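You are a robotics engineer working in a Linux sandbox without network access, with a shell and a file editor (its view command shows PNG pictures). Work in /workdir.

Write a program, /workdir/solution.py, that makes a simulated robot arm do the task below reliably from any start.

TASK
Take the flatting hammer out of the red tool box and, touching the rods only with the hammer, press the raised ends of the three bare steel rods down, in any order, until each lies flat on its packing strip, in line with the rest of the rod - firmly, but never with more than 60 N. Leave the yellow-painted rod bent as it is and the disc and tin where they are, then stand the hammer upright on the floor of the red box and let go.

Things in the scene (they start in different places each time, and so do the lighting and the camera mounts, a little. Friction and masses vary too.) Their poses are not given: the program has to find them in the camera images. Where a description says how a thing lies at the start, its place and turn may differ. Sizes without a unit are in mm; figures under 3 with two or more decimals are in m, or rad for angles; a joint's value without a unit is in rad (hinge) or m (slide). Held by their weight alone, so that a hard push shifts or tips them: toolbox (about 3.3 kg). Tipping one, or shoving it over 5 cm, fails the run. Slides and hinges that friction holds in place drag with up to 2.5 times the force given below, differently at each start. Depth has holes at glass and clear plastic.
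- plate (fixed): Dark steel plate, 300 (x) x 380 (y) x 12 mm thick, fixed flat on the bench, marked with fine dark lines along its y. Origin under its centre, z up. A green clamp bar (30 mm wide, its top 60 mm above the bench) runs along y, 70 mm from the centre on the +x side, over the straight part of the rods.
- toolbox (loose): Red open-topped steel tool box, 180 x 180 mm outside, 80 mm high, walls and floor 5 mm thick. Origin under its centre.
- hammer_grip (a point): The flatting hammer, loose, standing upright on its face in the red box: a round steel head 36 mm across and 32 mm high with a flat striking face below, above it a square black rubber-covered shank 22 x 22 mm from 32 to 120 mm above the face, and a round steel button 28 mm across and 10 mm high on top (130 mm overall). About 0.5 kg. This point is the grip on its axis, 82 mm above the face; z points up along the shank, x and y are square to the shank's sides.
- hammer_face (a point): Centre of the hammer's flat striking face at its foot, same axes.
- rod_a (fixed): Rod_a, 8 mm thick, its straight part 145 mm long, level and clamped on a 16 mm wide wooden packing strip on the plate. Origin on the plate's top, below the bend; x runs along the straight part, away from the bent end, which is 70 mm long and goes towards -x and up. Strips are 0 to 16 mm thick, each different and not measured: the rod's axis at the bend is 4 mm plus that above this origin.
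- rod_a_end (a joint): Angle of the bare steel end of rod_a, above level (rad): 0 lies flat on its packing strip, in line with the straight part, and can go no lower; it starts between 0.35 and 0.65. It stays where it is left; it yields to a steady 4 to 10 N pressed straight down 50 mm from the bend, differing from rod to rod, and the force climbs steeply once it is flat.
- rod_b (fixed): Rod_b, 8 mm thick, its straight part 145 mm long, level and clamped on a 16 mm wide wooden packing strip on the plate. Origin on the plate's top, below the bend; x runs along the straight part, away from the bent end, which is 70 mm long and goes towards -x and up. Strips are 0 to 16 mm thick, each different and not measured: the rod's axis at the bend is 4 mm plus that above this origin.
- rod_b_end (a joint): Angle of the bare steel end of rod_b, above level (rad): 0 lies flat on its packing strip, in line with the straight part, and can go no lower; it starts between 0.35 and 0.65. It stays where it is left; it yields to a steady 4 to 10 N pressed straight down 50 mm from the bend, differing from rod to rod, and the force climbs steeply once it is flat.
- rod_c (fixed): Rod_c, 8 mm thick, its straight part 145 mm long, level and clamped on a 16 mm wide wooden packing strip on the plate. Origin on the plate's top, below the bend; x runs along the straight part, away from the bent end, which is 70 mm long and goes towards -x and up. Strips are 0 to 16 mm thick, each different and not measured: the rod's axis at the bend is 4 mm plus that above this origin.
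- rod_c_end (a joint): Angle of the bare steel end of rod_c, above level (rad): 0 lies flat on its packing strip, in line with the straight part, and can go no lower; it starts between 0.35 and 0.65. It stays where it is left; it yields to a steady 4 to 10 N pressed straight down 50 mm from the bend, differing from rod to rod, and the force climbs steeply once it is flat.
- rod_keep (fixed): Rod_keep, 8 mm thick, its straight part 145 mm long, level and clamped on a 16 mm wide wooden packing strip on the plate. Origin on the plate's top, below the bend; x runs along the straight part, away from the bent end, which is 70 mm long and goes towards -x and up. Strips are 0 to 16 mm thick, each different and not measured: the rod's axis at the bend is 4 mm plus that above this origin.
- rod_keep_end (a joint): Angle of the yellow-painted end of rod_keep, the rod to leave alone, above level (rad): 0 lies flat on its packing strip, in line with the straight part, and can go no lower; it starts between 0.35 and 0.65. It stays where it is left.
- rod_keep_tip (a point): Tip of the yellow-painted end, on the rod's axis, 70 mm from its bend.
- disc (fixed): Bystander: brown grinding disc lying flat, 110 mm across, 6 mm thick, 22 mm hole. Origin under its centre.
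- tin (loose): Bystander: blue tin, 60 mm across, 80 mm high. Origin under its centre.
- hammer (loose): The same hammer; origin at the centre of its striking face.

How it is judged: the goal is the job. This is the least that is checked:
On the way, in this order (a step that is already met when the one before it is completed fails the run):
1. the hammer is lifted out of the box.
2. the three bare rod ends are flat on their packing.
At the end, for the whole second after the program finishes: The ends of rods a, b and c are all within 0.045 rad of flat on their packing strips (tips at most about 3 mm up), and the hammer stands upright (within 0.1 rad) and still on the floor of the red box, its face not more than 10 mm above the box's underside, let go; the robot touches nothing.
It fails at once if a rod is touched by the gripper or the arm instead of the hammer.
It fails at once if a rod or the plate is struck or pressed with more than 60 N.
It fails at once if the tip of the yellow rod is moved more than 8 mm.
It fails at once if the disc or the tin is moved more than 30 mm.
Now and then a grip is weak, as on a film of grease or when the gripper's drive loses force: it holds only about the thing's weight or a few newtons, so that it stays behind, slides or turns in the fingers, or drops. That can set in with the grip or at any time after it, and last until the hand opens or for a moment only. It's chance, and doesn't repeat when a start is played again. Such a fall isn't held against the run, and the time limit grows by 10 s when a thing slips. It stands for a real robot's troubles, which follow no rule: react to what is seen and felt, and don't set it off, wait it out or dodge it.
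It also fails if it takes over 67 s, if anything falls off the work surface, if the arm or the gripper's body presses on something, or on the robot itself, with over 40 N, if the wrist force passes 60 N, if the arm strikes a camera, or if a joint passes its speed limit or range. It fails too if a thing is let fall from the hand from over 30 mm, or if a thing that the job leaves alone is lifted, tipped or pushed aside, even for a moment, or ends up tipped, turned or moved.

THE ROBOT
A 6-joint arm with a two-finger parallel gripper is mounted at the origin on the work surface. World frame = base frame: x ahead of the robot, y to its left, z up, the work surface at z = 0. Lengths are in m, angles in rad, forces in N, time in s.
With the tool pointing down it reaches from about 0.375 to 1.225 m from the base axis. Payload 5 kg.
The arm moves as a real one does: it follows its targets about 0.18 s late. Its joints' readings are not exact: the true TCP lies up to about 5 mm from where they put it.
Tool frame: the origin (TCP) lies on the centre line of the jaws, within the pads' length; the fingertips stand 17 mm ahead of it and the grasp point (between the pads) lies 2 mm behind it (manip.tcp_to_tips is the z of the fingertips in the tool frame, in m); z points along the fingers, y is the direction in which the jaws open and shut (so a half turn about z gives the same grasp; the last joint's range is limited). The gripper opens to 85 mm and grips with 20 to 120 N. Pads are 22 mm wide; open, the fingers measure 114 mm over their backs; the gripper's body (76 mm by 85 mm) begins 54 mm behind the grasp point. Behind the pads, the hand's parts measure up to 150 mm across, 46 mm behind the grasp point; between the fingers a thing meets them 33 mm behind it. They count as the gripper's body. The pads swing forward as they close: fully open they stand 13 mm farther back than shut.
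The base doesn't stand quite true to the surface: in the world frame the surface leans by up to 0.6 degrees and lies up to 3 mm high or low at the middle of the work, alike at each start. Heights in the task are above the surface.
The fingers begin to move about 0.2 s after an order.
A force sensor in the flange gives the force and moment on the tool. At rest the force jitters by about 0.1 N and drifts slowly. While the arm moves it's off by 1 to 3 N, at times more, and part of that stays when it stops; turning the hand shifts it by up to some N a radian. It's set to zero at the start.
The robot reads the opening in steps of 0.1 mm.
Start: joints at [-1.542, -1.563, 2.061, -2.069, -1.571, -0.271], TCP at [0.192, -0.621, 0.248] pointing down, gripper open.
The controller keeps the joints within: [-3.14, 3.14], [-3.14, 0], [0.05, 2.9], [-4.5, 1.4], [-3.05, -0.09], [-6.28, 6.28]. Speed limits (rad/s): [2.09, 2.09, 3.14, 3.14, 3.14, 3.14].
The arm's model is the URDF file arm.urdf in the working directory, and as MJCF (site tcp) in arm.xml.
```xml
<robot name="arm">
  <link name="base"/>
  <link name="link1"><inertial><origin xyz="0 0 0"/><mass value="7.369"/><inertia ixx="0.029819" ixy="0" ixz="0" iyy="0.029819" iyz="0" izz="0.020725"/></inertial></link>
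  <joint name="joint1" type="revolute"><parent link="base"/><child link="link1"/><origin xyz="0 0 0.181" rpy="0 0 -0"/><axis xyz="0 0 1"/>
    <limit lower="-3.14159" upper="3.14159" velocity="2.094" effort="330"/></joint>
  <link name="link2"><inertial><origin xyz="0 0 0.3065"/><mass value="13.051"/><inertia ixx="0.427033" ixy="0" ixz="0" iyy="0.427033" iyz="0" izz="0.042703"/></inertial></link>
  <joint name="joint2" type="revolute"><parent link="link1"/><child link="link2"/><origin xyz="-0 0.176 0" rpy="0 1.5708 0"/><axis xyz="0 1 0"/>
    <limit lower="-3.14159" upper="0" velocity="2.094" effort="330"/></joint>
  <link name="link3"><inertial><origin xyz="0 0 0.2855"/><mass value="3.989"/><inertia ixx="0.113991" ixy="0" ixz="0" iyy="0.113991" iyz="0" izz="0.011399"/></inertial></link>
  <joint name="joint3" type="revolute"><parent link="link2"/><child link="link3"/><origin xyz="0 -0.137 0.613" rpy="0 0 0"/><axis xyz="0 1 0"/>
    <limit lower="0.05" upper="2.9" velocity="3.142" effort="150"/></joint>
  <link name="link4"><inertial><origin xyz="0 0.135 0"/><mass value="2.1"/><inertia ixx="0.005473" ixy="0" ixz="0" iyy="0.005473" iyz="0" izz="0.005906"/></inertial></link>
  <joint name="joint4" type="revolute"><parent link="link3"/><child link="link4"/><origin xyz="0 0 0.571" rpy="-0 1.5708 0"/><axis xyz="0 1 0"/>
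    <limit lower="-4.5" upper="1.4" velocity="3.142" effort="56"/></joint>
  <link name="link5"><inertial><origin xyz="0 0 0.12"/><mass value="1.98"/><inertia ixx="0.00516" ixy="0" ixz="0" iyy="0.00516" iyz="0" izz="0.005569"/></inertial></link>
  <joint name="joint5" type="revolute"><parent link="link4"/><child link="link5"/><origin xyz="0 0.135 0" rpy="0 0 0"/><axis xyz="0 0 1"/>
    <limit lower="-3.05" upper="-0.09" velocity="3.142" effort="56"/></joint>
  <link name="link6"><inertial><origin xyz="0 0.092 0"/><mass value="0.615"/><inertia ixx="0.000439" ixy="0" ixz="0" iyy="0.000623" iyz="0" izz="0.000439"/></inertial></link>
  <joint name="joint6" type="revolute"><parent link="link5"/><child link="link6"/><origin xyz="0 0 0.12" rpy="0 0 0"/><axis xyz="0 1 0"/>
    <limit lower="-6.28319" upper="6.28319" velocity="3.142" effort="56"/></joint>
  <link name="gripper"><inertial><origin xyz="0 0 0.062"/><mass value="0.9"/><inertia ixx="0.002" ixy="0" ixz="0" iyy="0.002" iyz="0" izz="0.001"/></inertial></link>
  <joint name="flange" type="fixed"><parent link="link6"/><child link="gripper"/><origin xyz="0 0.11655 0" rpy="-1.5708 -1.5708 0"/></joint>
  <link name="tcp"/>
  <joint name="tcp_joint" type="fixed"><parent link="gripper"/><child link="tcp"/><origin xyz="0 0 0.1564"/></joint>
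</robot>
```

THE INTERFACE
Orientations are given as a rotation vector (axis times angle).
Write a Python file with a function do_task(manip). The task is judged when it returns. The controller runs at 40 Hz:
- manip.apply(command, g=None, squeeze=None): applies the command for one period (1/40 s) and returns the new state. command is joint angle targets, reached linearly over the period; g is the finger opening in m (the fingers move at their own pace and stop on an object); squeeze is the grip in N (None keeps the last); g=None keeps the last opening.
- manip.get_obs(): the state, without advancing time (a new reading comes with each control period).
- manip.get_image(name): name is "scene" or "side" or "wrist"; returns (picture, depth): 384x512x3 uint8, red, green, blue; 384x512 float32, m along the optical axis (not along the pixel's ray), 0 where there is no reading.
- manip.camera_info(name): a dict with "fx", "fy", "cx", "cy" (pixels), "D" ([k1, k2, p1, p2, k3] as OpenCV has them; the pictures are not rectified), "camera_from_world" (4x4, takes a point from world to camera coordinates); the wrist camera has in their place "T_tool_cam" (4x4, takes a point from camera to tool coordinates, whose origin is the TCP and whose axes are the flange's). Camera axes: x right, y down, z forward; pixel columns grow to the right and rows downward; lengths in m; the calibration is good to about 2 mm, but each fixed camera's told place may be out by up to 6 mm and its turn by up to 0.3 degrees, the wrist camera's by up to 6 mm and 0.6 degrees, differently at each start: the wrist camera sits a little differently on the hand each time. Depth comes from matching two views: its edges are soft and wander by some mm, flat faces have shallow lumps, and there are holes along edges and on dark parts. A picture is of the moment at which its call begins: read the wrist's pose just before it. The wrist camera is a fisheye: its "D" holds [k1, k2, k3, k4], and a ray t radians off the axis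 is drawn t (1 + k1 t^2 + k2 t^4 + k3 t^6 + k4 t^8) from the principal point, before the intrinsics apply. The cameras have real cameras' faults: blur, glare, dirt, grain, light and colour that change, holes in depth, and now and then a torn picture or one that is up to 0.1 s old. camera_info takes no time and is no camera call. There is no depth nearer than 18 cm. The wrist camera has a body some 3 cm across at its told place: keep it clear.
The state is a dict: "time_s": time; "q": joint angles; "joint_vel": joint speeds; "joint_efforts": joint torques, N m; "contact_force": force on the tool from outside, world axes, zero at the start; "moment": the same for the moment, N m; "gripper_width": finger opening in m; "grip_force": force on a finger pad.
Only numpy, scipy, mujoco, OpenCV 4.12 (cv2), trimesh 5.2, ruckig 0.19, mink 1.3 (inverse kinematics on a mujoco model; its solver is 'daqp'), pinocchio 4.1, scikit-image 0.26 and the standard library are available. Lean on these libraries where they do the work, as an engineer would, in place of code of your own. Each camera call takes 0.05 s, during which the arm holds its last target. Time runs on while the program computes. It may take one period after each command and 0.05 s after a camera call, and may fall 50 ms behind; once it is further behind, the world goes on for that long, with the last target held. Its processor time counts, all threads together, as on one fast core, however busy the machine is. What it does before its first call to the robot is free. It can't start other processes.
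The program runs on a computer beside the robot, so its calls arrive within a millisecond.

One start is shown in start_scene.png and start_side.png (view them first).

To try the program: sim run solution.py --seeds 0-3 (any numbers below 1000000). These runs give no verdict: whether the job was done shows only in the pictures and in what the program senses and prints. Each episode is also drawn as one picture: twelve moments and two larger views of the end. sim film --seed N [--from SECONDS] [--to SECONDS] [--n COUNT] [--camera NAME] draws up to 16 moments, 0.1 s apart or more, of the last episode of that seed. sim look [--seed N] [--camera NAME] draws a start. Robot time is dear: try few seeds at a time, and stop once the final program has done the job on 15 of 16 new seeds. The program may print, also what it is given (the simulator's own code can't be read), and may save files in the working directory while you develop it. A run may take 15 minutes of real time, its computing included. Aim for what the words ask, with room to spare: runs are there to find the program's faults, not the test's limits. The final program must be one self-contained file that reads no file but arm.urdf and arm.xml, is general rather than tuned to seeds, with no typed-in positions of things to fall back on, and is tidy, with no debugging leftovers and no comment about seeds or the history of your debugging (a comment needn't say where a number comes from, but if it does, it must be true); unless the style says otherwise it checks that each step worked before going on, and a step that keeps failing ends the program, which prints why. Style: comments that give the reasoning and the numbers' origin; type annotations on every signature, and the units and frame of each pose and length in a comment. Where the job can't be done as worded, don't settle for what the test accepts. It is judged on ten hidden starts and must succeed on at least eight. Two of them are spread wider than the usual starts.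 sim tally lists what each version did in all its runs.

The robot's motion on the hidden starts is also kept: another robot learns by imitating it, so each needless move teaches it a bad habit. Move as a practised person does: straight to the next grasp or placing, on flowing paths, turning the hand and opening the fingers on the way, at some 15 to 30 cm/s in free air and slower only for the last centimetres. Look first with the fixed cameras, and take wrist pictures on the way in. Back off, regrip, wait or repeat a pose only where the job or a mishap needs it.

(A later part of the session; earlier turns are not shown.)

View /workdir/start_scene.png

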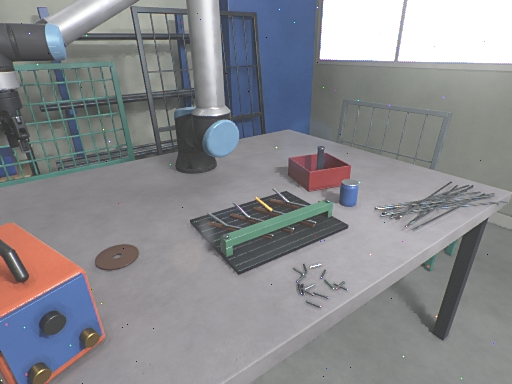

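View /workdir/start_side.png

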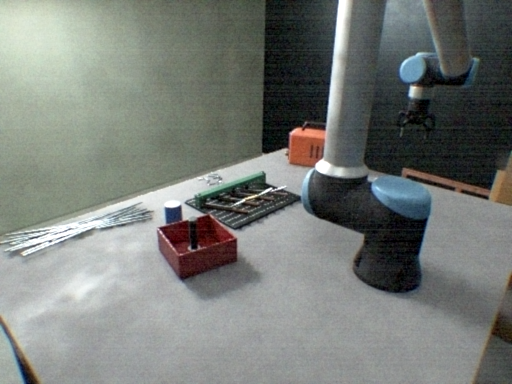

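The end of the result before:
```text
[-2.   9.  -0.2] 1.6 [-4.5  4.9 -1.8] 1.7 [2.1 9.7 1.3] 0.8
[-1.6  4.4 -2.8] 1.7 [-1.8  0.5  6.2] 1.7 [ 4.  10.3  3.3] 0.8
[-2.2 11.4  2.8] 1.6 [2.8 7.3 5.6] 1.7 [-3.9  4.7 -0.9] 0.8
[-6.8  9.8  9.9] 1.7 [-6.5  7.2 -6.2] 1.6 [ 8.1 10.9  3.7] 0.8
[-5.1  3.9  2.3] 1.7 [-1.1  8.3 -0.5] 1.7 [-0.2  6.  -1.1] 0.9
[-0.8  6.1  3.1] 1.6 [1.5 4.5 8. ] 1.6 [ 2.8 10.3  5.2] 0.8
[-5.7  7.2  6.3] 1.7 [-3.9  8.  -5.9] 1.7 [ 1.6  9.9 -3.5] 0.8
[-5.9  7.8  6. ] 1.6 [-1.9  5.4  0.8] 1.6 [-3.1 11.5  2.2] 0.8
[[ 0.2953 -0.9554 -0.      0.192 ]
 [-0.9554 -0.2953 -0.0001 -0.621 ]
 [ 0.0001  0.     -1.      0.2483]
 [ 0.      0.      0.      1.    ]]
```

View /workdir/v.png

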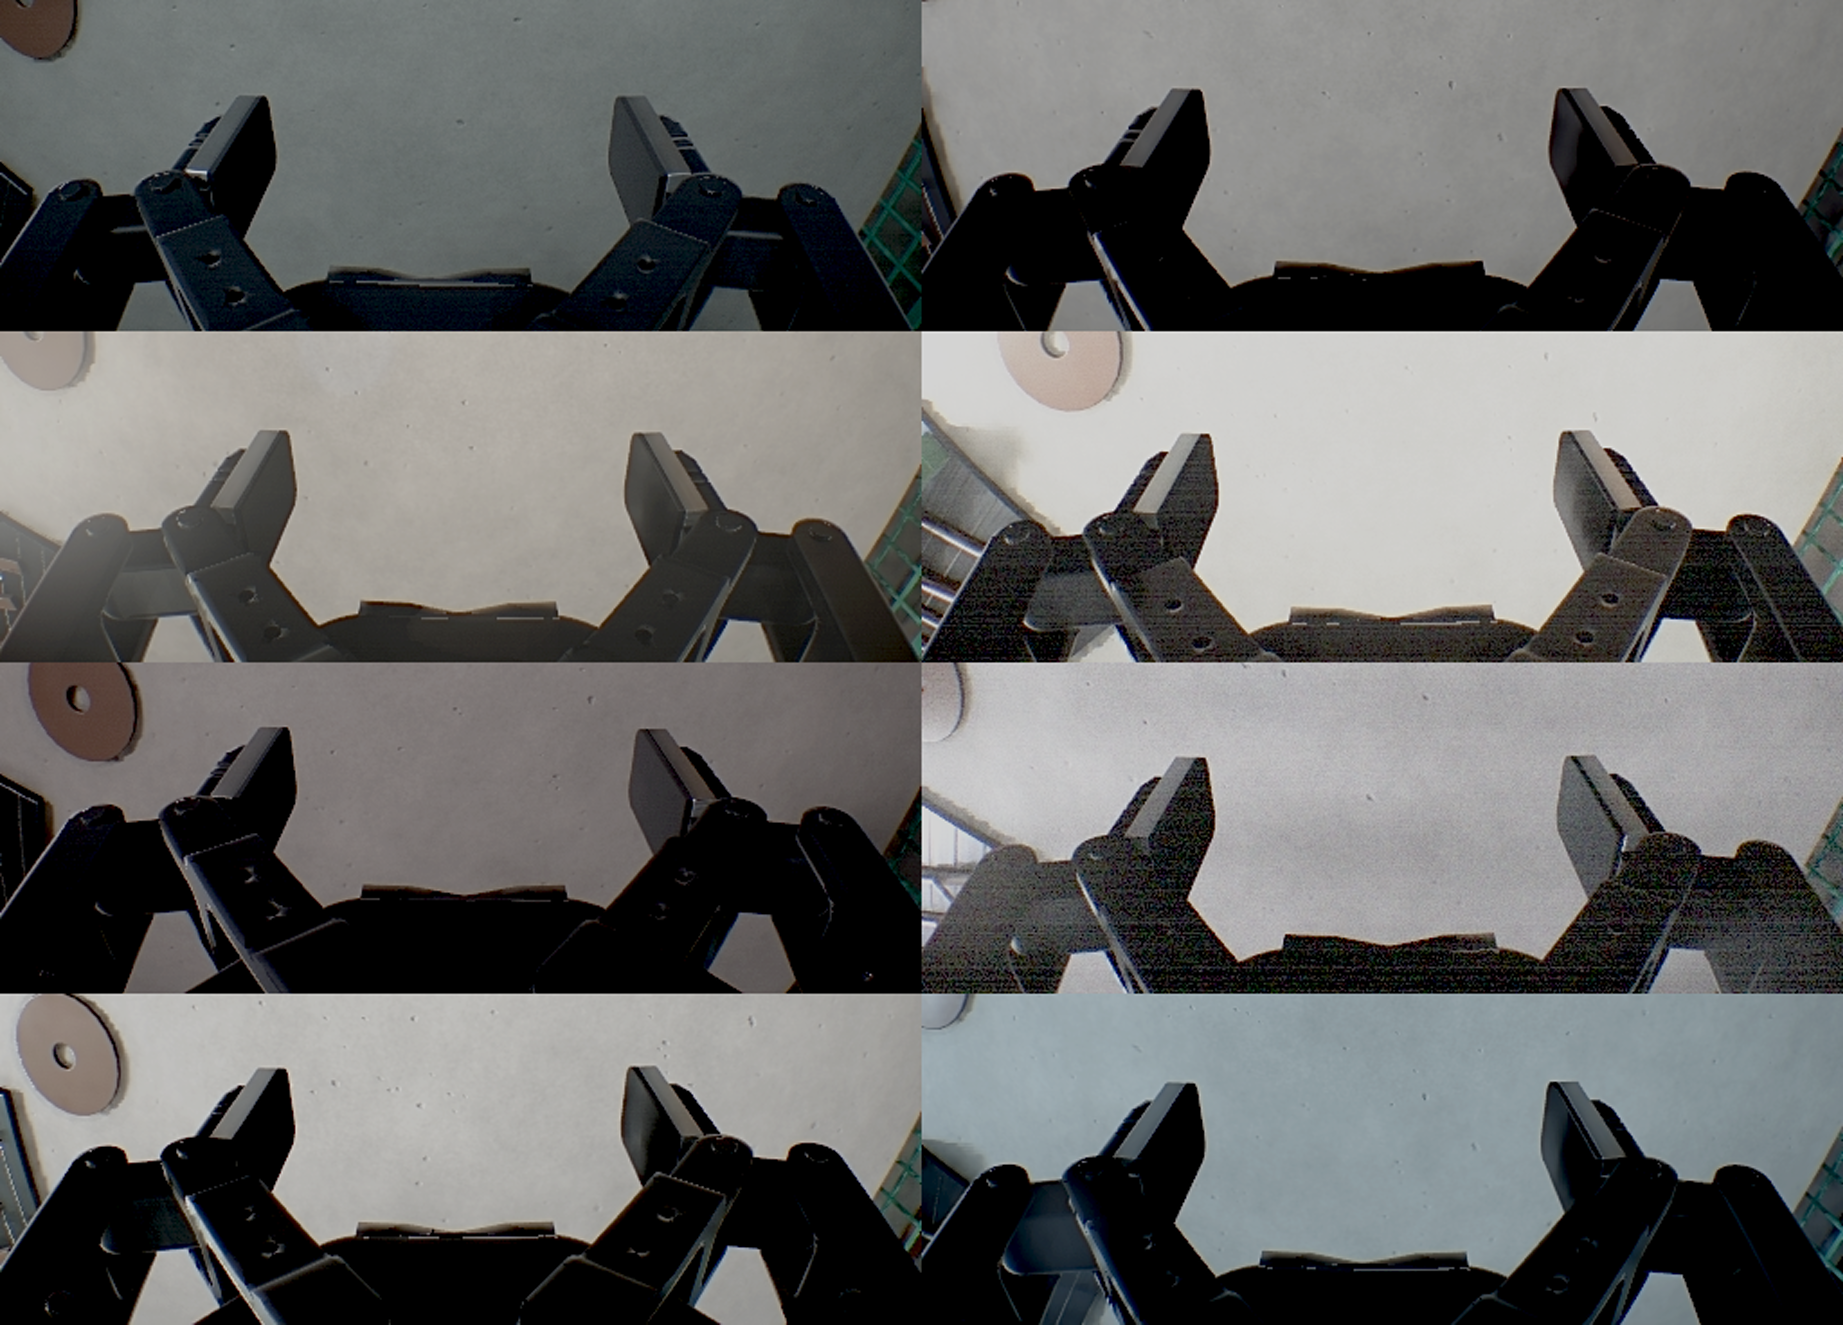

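```bash
cd /workdir; cat > core0.py <<'E'
import numpy as np, cv2, mujoco, mink, ruckig, pickle
from scipy import ndimage
from scipy.spatial.transform import Rotation
DT=.025
def rot(yaw,tilt=0.):
    return Rotation.from_euler('ZXY',[yaw,np.pi,tilt]).as_matrix()
class Cam:
    def __init__(s,info):
        s.K=np.array([[info['fx'],0,info['cx']],[0,info['fy'],info['cy']],[0,0,1]]);s.D=np.array(info['D'],float)
        s.fish='T_tool_cam' in info
        s.T=np.array(info['T_tool_cam']) if s.fish else np.linalg.inv(info['camera_from_world'])
        uv=np.stack(np.meshgrid(np.arange(512.),np.arange(384.)),-1).reshape(-1,1,2)
        n=(cv2.fisheye.undistortPoints if s.fish else cv2.undistortPoints)(uv,s.K,s.D).reshape(384,512,2)
        s.rays=np.dstack([n,np.ones((384,512))]).astype(np.float32)
def level(P):
    p=P[(abs(P[:,2])<.03)&(P[:,0]>.1)&(np.hypot(P[:,0],P[:,1])<1.1)][::7];A=np.c_[p[:,:2],np.ones(len(p))];k=abs(p[:,2]-np.median(p[:,2]))<.012
    for t in(.006,.004,.004): c=np.linalg.lstsq(A[k],p[k,2],rcond=None)[0];k=abs(A@c-p[:,2])<t
    return c
def biggest(xy,res=.01):
    ij=np.floor((xy+1.5)/res).astype(int);g=np.zeros((300,300),int);np.add.at(g,tuple(ij.T),1)
    lab,n=ndimage.label(ndimage.binary_dilation(g>1));l=lab[tuple(ij.T)]
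    return [l==i for i in np.argsort(-np.bincount(l)) if i>0 and (l==i).sum()>30]
def coarse(cams,pics):
    PP=[];CC=[]
    for n in('scene','side'):
        im,dep=pics[n];c=cams[n];ok=(dep>0)&(dep<2.2)
        P=(c.rays[ok]*dep[ok][:,None])@c.T[:3,:3].T+c.T[:3,3];C=cv2.GaussianBlur(im,(3,3),0)[ok].astype(float)
        l=level(P);P[:,2]-=P[:,:2]@l[:2]+l[2];r=np.hypot(P[:,0],P[:,1])
        k=(P[:,2]>.025)&(P[:,2]<.2)&(r>.25)&(r<1.2)&(P[:,0]>0);PP.append(P[k]);CC.append(C[k])
    P=np.vstack(PP);C=np.vstack(CC)
    g=P[(C[:,1]>1.2*C[:,0])&(C[:,1]>1.05*C[:,2])&(P[:,2]>.04)&(P[:,2]<.075)];g=g[biggest(g[:,:2])[0],:2]
    m=g.mean(0);u=np.linalg.svd(g-m,full_matrices=False)[2][0];s=np.percentile((g-m)@u,[1,99]);m=m+u*s.mean()
    x=np.array([u[1],-u[0]]);x*=np.sign(x@m)
    r=P[(C[:,0]>1.6*C[:,1])&(C[:,0]>1.6*C[:,2])&(P[:,2]<.09)]
    best=None
    for k in biggest(r[:,:2]):
        q=r[k,:2];c=np.percentile(q,[2,98],axis=0).mean(0);near=P[np.linalg.norm(P[:,:2]-c,axis=1)<.12]
        if (near[:,2]>.145).mean()<.02: break
    h=near[(near[:,2]>.103)]
    return dict(plate=m-.07*x,yaw=np.arctan2(x[1],x[0]),L=s[1]-s[0],box=c,ham=np.median(h[:,:2],axis=0),nh=len(h))
class Arm:
    def __init__(s,manip):
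        s.manip=manip;s.m=mujoco.MjModel.from_xml_path('arm.xml');s.d=mujoco.MjData(s.m);s.cfg=mink.Configuration(s.m)
        s.task=mink.FrameTask('tcp','site',1.,1.);s.obs=manip.get_obs();s.cfg.update(s.obs['q'])
        T=s.fk(s.obs['q']);s.base=np.r_[T[:3,3],np.arctan2(T[1,0],T[0,0]),0.];s.moves=[];s.t=0.;s.g=None;s.sq=None;s.log=[]
    def fk(s,q):
        s.d.qpos[:]=q;mujoco.mj_kinematics(s.m,s.d);T=np.eye(4);T[:3,:3]=s.d.site_xmat[0].reshape(3,3);T[:3,3]=s.d.site_xpos[0];return T
    def goal(s): return s.base+sum(m[2] for m in s.moves)
    def at(s,t): return s.base+sum(d*tr.at_time(min(max(t-t0,0),tr.duration))[0][0] for t0,tr,d in s.moves)
    def end(s): return max([t0+tr.duration for t0,tr,d in s.moves]+[s.t])
    def add(s,p,v=.28,a=.8,overlap=0.):
        d=np.array(p)-s.goal();L=max(np.linalg.norm(d[:3]),np.linalg.norm(d[3:])*.2,1e-4)
        i=ruckig.InputParameter(1);i.target_position=[1.];i.max_velocity=[v/L];i.max_acceleration=[a/L];i.max_jerk=[8*a/L]
        tr=ruckig.Trajectory(1);ruckig.Ruckig(1).calculate(i,tr);s.moves.append((max(s.t,s.end()-overlap),tr,d))
    def send(s,p):
        s.task.set_target(mink.SE3.from_rotation_and_translation(mink.SO3.from_matrix(rot(p[3],p[4])),p[:3]))
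        for _ in range(2): s.cfg.integrate_inplace(mink.solve_ik(s.cfg,[s.task],1.,'daqp',1e-8,limits=[]),1.)
        s.obs=s.manip.apply(s.cfg.q.copy(),g=s.g,squeeze=s.sq);s.log.append((p.copy(),s.fk(s.obs['q']),s.obs))
    def step(s,n=1):
        s.t+=n*DT;s.send(s.at(s.t))
    def shot(s):
        s.step(2);o=s.manip.get_obs();im,dep=s.manip.get_image('wrist');s.step(2);return dict(T=s.fk(o['q']),im=im,dep=dep,obs=o)
E
cat > t2.py <<'E'
from core0 import *
import glob,time
np.set_printoptions(precision=3,suppress=True)
for f in sorted(glob.glob('data/fix*')):
    d=pickle.load(open(f,'rb'));t=time.time();cams={n:Cam(d[n+'_info']) for n in('scene','side','wrist')};t1=time.time()
    print(coarse(cams,{n:d[n][0] for n in cams}),round(t1-t,3),round(time.time()-t1,3))
print(rot(.3))
E
python t2.py
cat core0.py > cap1.py; cat >> cap1.py <<'E'
def do_task(manip):
    info={n:manip.camera_info(n) for n in('scene','side','wrist')}
    cams={n:Cam(info[n]) for n in info};A=Arm(manip);print(A.obs['time_s'])
    pics={n:manip.get_image(n) for n in info};c=coarse(cams,pics);print(c,manip.get_obs()['time_s'])
    x=np.array([np.cos(c['yaw']),np.sin(c['yaw'])]);y=np.array([-x[1],x[0]])
    A.add([*(c['plate']-.085*x-.13*y),.18,c['yaw'],0]);A.add([*(c['plate']-.085*x+.13*y),.18,c['yaw'],0],v=.22,overlap=.45)
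    A.add([*c['ham'],.2,c['yaw']+.3,0],overlap=.42)
    shots=[];last=1.
    while A.t<A.end()+.4:
        if A.t>last+.24: shots.append(A.shot());last=A.t-.05
        else: A.step()
    shots.append(A.shot())
    A.add([*c['ham'],.15,c['yaw']+.3,0])
    while A.t<A.end()+.3:A.step()
    shots.append(A.shot())
    pickle.dump(dict(info=info,pics=pics,c=c,shots=shots,log=A.log),open('data/fly_%.5f.pkl'%info['scene']['camera_from_world'][0,0],'wb'))
E
```

```text
{'plate': array([ 0.708, -0.153]), 'yaw': np.float64(-0.3065677648936502), 'L': np.float64(0.35945074548584566), 'box': array([0.515, 0.402]), 'ham': array([0.548, 0.437]), 'nh': 117} 0.05 0.032
{'plate': array([ 0.649, -0.199]), 'yaw': np.float64(0.2718777941678461), 'L': np.float64(0.36356333333440083), 'box': array([0.428, 0.333]), 'ham': array([0.402, 0.338]), 'nh': 104} 0.038 0.026
{'plate': array([ 0.638, -0.079]), 'yaw': np.float64(-0.06570645125093443), 'L': np.float64(0.3572761607918778), 'box': array([0.541, 0.346]), 'ham': array([0.532, 0.388]), 'nh': 131} 0.038 0.023
{'plate': array([ 0.536, -0.184]), 'yaw': np.float64(-0.4903686237994775), 'L': np.float64(0.35509580823016584), 'box': array([0.574, 0.302]), 'ham': array([0.559, 0.313]), 'nh': 125} 0.038 0.023
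{'plate': array([ 0.651, -0.163]), 'yaw': np.float64(-0.03122947628341494), 'L': np.float64(0.3624545522819652), 'box': array([0.558, 0.23 ]), 'ham': array([0.554, 0.19 ]), 'nh': 92} 0.039 0.028
{'plate': array([ 0.583, -0.147]), 'yaw': np.float64(-0.11537733011792847), 'L': np.float64(0.36542173616287416), 'box': array([0.503, 0.231]), 'ham': array([0.502, 0.224]), 'nh': 110} 0.038 0.026
{'plate': array([ 0.637, -0.158]), 'yaw': np.float64(0.22923085316517383), 'L': np.float64(0.3648706885898646), 'box': array([0.549, 0.222]), 'ham': array([0.512, 0.201]), 'nh': 104} 0.038 0.029
{'plate': array([ 0.54, -0.11]), 'yaw': np.float64(-0.2738747439998415), 'L': np.float64(0.3536172773659848), 'box': array([0.563, 0.328]), 'ham': array([0.583, 0.356]), 'nh': 151} 0.042 0.026
[[ 0.955  0.296  0.   ]
 [ 0.296 -0.955 -0.   ]
 [ 0.     0.    -1.   ]]
```

```bash
cd /workdir; sim run cap1.py --seeds 0-3 | cut -c1-400; cat > t3.py <<'E'
import pickle,glob,cv2,numpy as np
for i,f in enumerate(sorted(glob.glob('data/fly*'))):
    d=pickle.load(open(f,'rb'));S=d['shots'];print(f,len(S),[round(s['obs']['time_s'],2) for s in S])
    S=S[-16:]
    cv2.imwrite('f%d.png'%i,np.vstack([np.hstack([s['im'][...,::-1] for s in S[j:j+4]]) for j in range(0,16,4)]))
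E
python t3.py
```

View /workdir/f0.png

```text
seed 0: stopped at 67.00 s: out of time (67.0 s, 0.05 s of it while the program computed)
  peaks (forces smoothed over 0.04 s; joint_speed as a share of its limit): {'wrist_N': 1.25, 'joint_speed': 0.28}
  printed:
    0.05
    {'plate': array([ 0.5364238 , -0.18484335]), 'yaw': np.float64(-0.48728795731801744), 'L': np.float64(0.35557953487150906), 'box': array([0.57413928, 0.30101868]), 'ham': array([0.55759496, 0.31648671]), 'nh': 111} 0.2
seed 1: stopped at 67.00 s: out of time (67.0 s, 0.05 s of it while the program computed)
  peaks (forces smoothed over 0.04 s; joint_speed as a share of its limit): {'wrist_N': 1.28, 'joint_speed': 0.25}
  printed:
    0.05
    {'plate': array([ 0.70799962, -0.15385937]), 'yaw': np.float64(-0.30774817929961457), 'L': np.float64(0.359202601687858), 'box': array([0.51533374, 0.40230204]), 'ham': array([0.54878007, 0.43774718]), 'nh': 123} 0.2
seed 2: stopped at 67.00 s: out of time (67.0 s, 0.05 s of it while the program computed)
  peaks (forces smoothed over 0.04 s; joint_speed as a share of its limit): {'wrist_N': 1.29, 'joint_speed': 0.27}
  printed:
    0.05
    {'plate': array([ 0.63767389, -0.08015125]), 'yaw': np.float64(-0.0629529996241225), 'L': np.float64(0.3554366843633319), 'box': array([0.54146641, 0.34524176]), 'ham': array([0.53167287, 0.38787778]), 'nh': 123} 0.2
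seed 3: stopped at 67.00 s: out of time (67.0 s, 0.05 s of it while the program computed)
  peaks (forces smoothed over 0.04 s; joint_speed as a share of its limit): {'wrist_N': 1.53, 'joint_speed': 0.31}
  printed:
    0.05
    {'plate': array([ 0.64897305, -0.19887832]), 'yaw': np.float64(0.27428890867616923), 'L': np.float64(0.36293014703871057), 'box': array([0.42866996, 0.33346127]), 'ham': array([0.40081556, 0.33817415]), 'nh': 110} 0.2
seed 0 drawn, picture: /workdir/pics/film_12_0.png
seed 1 drawn, picture: /workdir/pics/film_12_1.png
seed 2 drawn, picture: /workdir/pics/film_12_2.png
seed 3 drawn, picture: /workdir/pics/film_12_3.png
4 run
```

```text
The path /workdir/f0.png does not exist. Please provide a valid path.
```

```bash
cd /workdir; sed -i 's/for t0,tr,d in s.moves\]+\[s.t\])/for t0,tr,d in s.moves]+[0.])/' core0.py cap1.py
cat > mock0.py <<'E'
import pickle,glob,numpy as np,cap1,os
d=pickle.load(open(sorted(glob.glob('data/fix*'))[0],'rb'))
class M:
    o=dict(d['obs'])
    def get_obs(s): return s.o
    def camera_info(s,n): return d[n+'_info']
    def get_image(s,n): s.o=dict(s.o,time_s=s.o['time_s']+.05);return d[n][0]
    def apply(s,q,g=None,squeeze=None):
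        s.o=dict(s.o,q=q,time_s=s.o['time_s']+.025);assert s.o['time_s']<20;return s.o
m=M();cap1.do_task(m);print(m.o['time_s'])
E
python mock0.py && rm data/fly* && sim run cap1.py --seeds 0-3 | cut -c1-200; python t3.py
```

View /workdir/f0.png

```text
0.0
{'plate': array([ 0.70786833, -0.15334303]), 'yaw': np.float64(-0.3065677648936502), 'L': np.float64(0.35945074548584566), 'box': array([0.51450415, 0.40210129]), 'ham': array([0.54838168, 0.43708421]), 'nh': 117} 0.15000000000000002
6.950000000000025
seed 0: ran (7.47 s, 0.05 s of it while the program computed)
  peaks (forces smoothed over 0.04 s; joint_speed as a share of its limit): {'wrist_N': 1.25, 'joint_speed': 0.28}
  printed:
    0.0
    {'plate': array([ 0.5364238 , -0.18484335]), 'yaw': np.float64(-0.48728795731801744), 'L': np.float64(0.35557953487150906), 'box': array([0.57413928, 0.30101868]), 'ham': array([0.55759496, 0.3164
seed 1: ran (8.3 s, 0.05 s of it while the program computed)
  peaks (forces smoothed over 0.04 s; joint_speed as a share of its limit): {'wrist_N': 1.28, 'joint_speed': 0.25}
  printed:
    0.05
    {'plate': array([ 0.70799962, -0.15385937]), 'yaw': np.float64(-0.30774817929961457), 'L': np.float64(0.359202601687858), 'box': array([0.51533374, 0.40230204]), 'ham': array([0.54878007, 0.437747
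seed 2: ran (7.9 s, 0.05 s of it while the program computed)
  peaks (forces smoothed over 0.04 s; joint_speed as a share of its limit): {'wrist_N': 1.29, 'joint_speed': 0.27}
  printed:
    0.05
    {'plate': array([ 0.63767389, -0.08015125]), 'yaw': np.float64(-0.0629529996241225), 'L': np.float64(0.3554366843633319), 'box': array([0.54146641, 0.34524176]), 'ham': array([0.53167287, 0.387877
seed 3: ran (8.2 s, 0.05 s of it while the program computed)
  peaks (forces smoothed over 0.04 s; joint_speed as a share of its limit): {'wrist_N': 1.53, 'joint_speed': 0.31}
  printed:
    0.05
    {'plate': array([ 0.64897305, -0.19887832]), 'yaw': np.float64(0.27428890867616923), 'L': np.float64(0.36293014703871057), 'box': array([0.42866996, 0.33346127]), 'ham': array([0.40081556, 0.33817
seed 0 drawn, picture: /workdir/pics/film_16_0.png
seed 1 drawn, picture: /workdir/pics/film_16_1.png
seed 2 drawn, picture: /workdir/pics/film_16_2.png
seed 3 drawn, picture: /workdir/pics/film_16_3.png
4 run
data/fly_0.57622.pkl 16 [1.48, 1.77, 2.08, 2.38, 2.67, 2.98, 3.27, 3.58, 3.88, 4.17, 4.47, 4.78, 5.08, 5.38, 5.47, 6.53]
data/fly_0.58115.pkl 17 [1.48, 1.77, 2.08, 2.38, 2.67, 2.98, 3.27, 3.58, 3.88, 4.17, 4.47, 4.78, 5.08, 5.38, 5.67, 5.78, 6.83]
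data/fly_0.58467.pkl 14 [1.48, 1.77, 2.08, 2.38, 2.67, 2.98, 3.27, 3.58, 3.88, 4.17, 4.47, 4.78, 5.05, 6.1]
Traceback (most recent call last):
  File "/workdir/t3.py", line 5, in <module>
    cv2.imwrite('f%d.png'%i,np.vstack([np.hstack([s['im'][...,::-1] for s in S[j:j+4]]) for j in range(0,16,4)]))
                            ~~~~~~~~~^^^^^^^^^^^^^^^^^^^^^^^^^^^^^^^^^^^^^^^^^^^^^^^^^^^^^^^^^^^^^^^^^^^^^^^^^^^
ValueError: all the input array dimensions except for the concatenation axis must match exactly, but along dimension 1, the array at index 0 has size 2048 and the array at index 3 has size 1024
```

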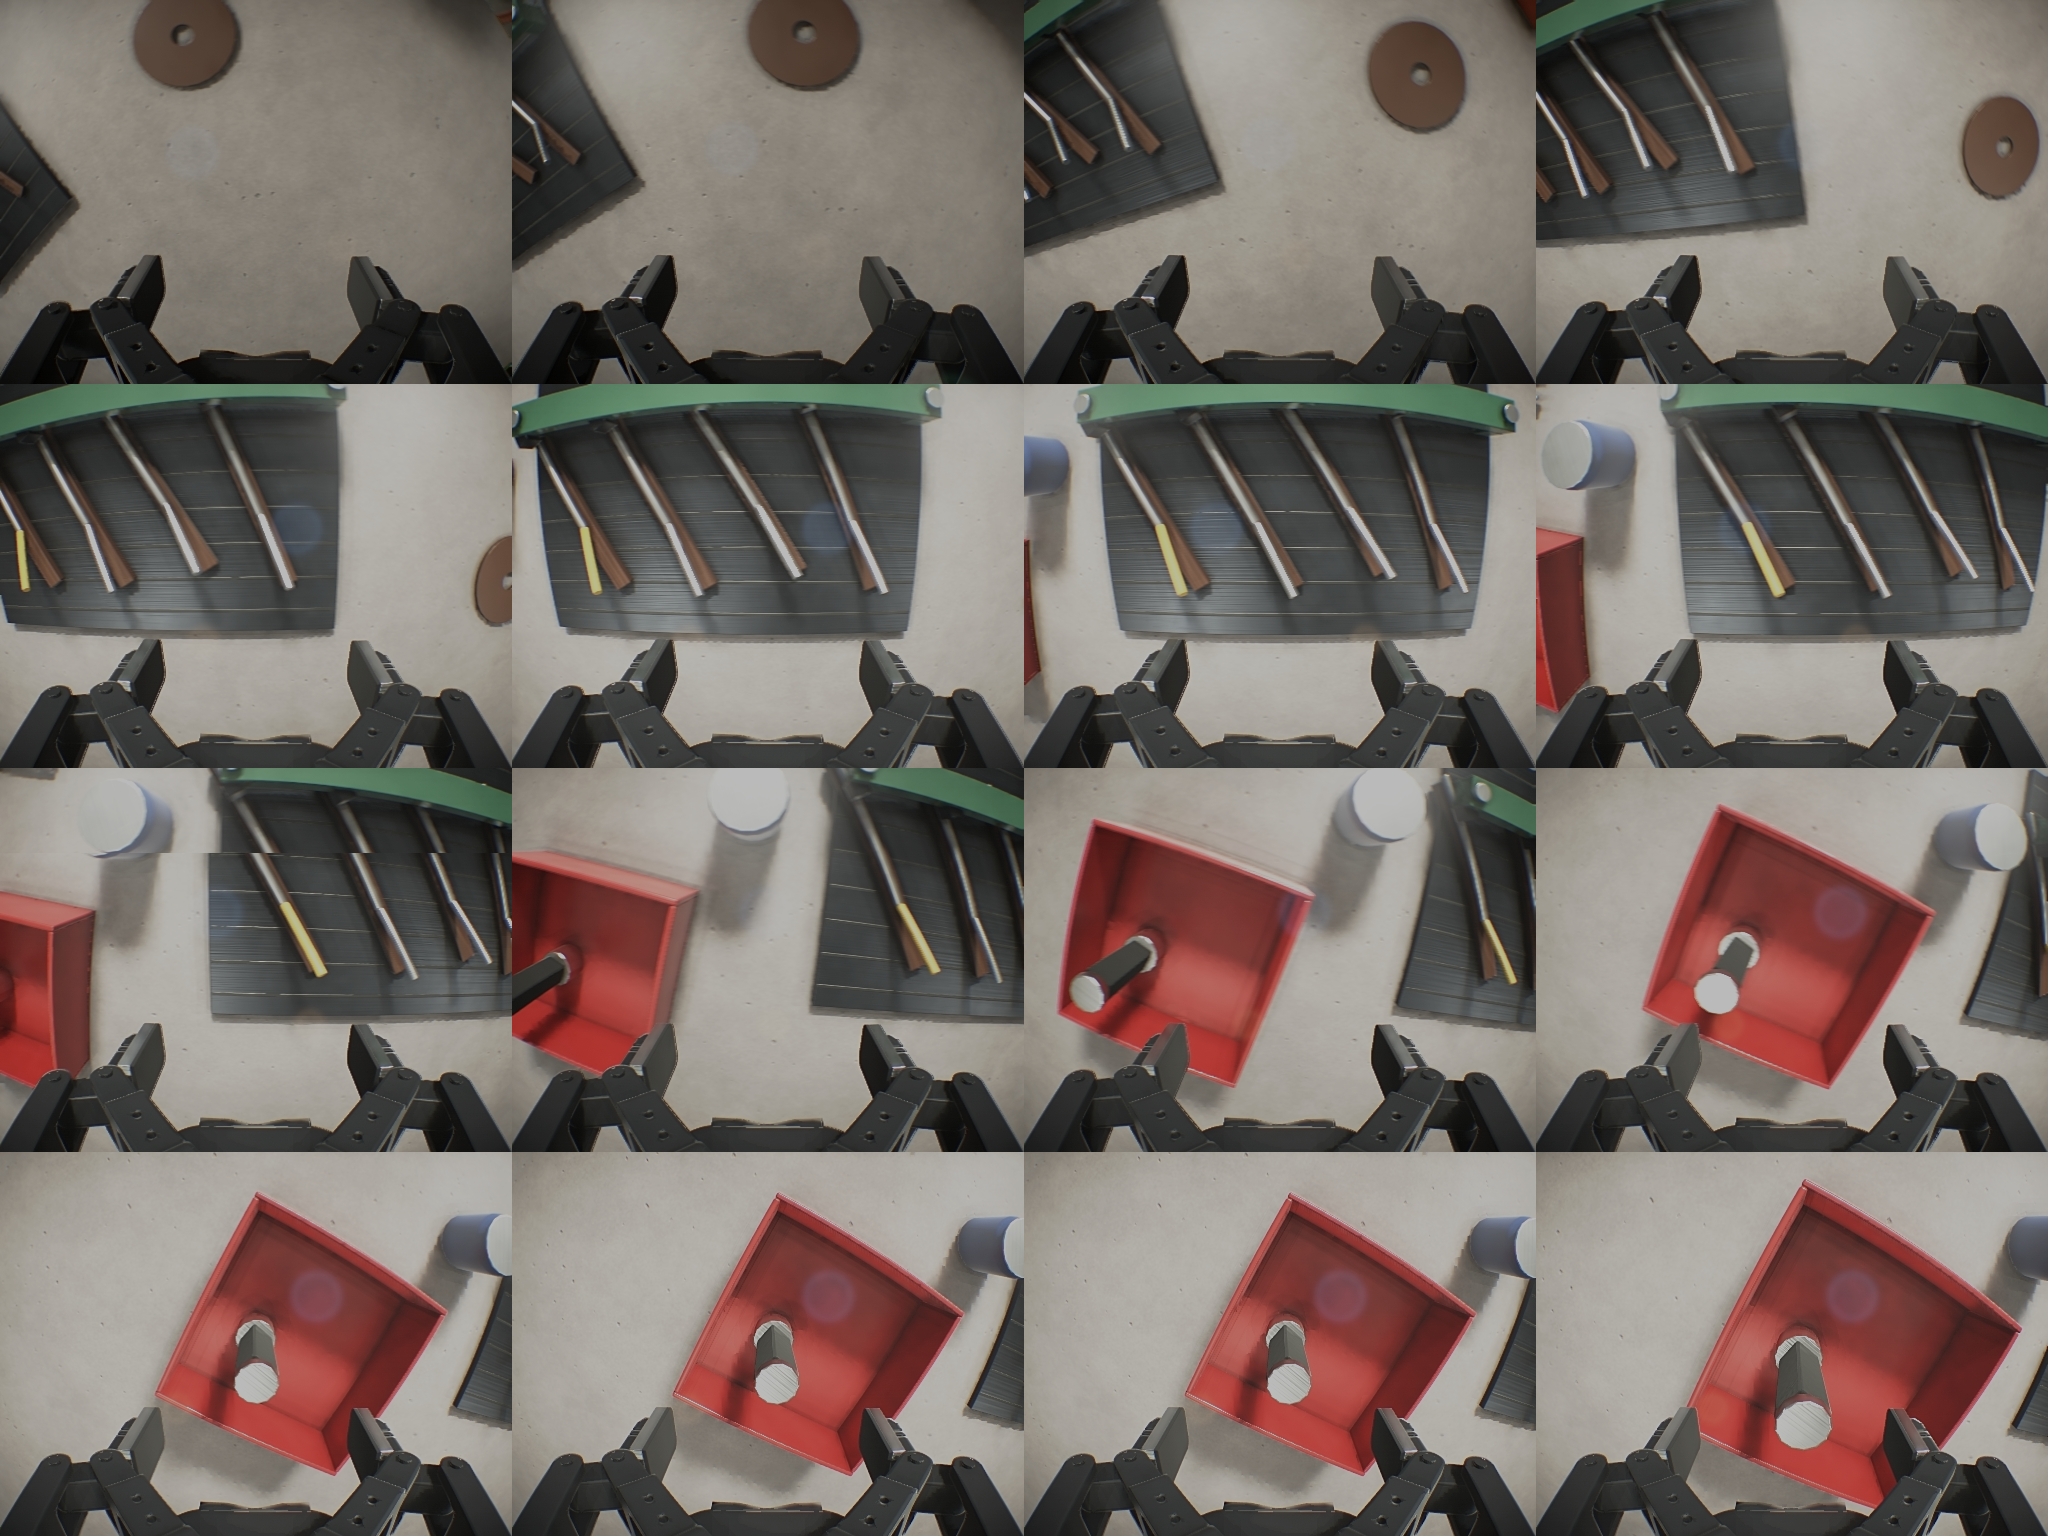

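```bash
cd /workdir; cat > t4.py <<'E'
from core0 import *
import glob
rows=[];hr=[]
for i,f in enumerate(sorted(glob.glob('data/fly*'))):
    d=pickle.load(open(f,'rb'));S=d['shots'];cam=Cam(d['info']['wrist']);c=d['c']
    R=Rotation.from_euler('z',c['yaw']).as_matrix();o=np.r_[c['plate'],0]
    ys=np.array([((s['T'][:3,3]-o)@R)[1] for s in S]);j=np.argmin(abs(ys))
    r=[]
    for s in S[j-1:j+2]:
        T=s['T']@cam.T;P=((cam.rays*s['dep'][...,None])@T[:3,:3].T+T[:3,3]-o)@R
        z=cv2.applyColorMap(np.clip((P[...,2]-.005)/.07*255,0,255).astype(np.uint8),cv2.COLORMAP_TURBO);z[s['dep']==0]=0
        r.append(z[:270])
    r.append(S[j]['im'][:270,:,::-1])
    rows.append(np.hstack(r))
    r=[]
    for s in (S[-5],S[-2],S[-1]):
        T=s['T']@cam.T;P=((cam.rays*s['dep'][...,None])@T[:3,:3].T+T[:3,3])
        z=cv2.applyColorMap(np.clip((P[...,2])/.15*255,0,255).astype(np.uint8),cv2.COLORMAP_TURBO);z[s['dep']==0]=0
        r+=[s['im'][150:310,170:330,::-1],z[150:310,170:330]]
    hr.append(np.hstack(r))
cv2.imwrite('v.png',np.vstack(rows));cv2.imwrite('v2.png',cv2.resize(np.vstack(hr),None,fx=2,fy=2))
E
python t4.py
```

View /workdir/v.png

View /workdir/v2.png

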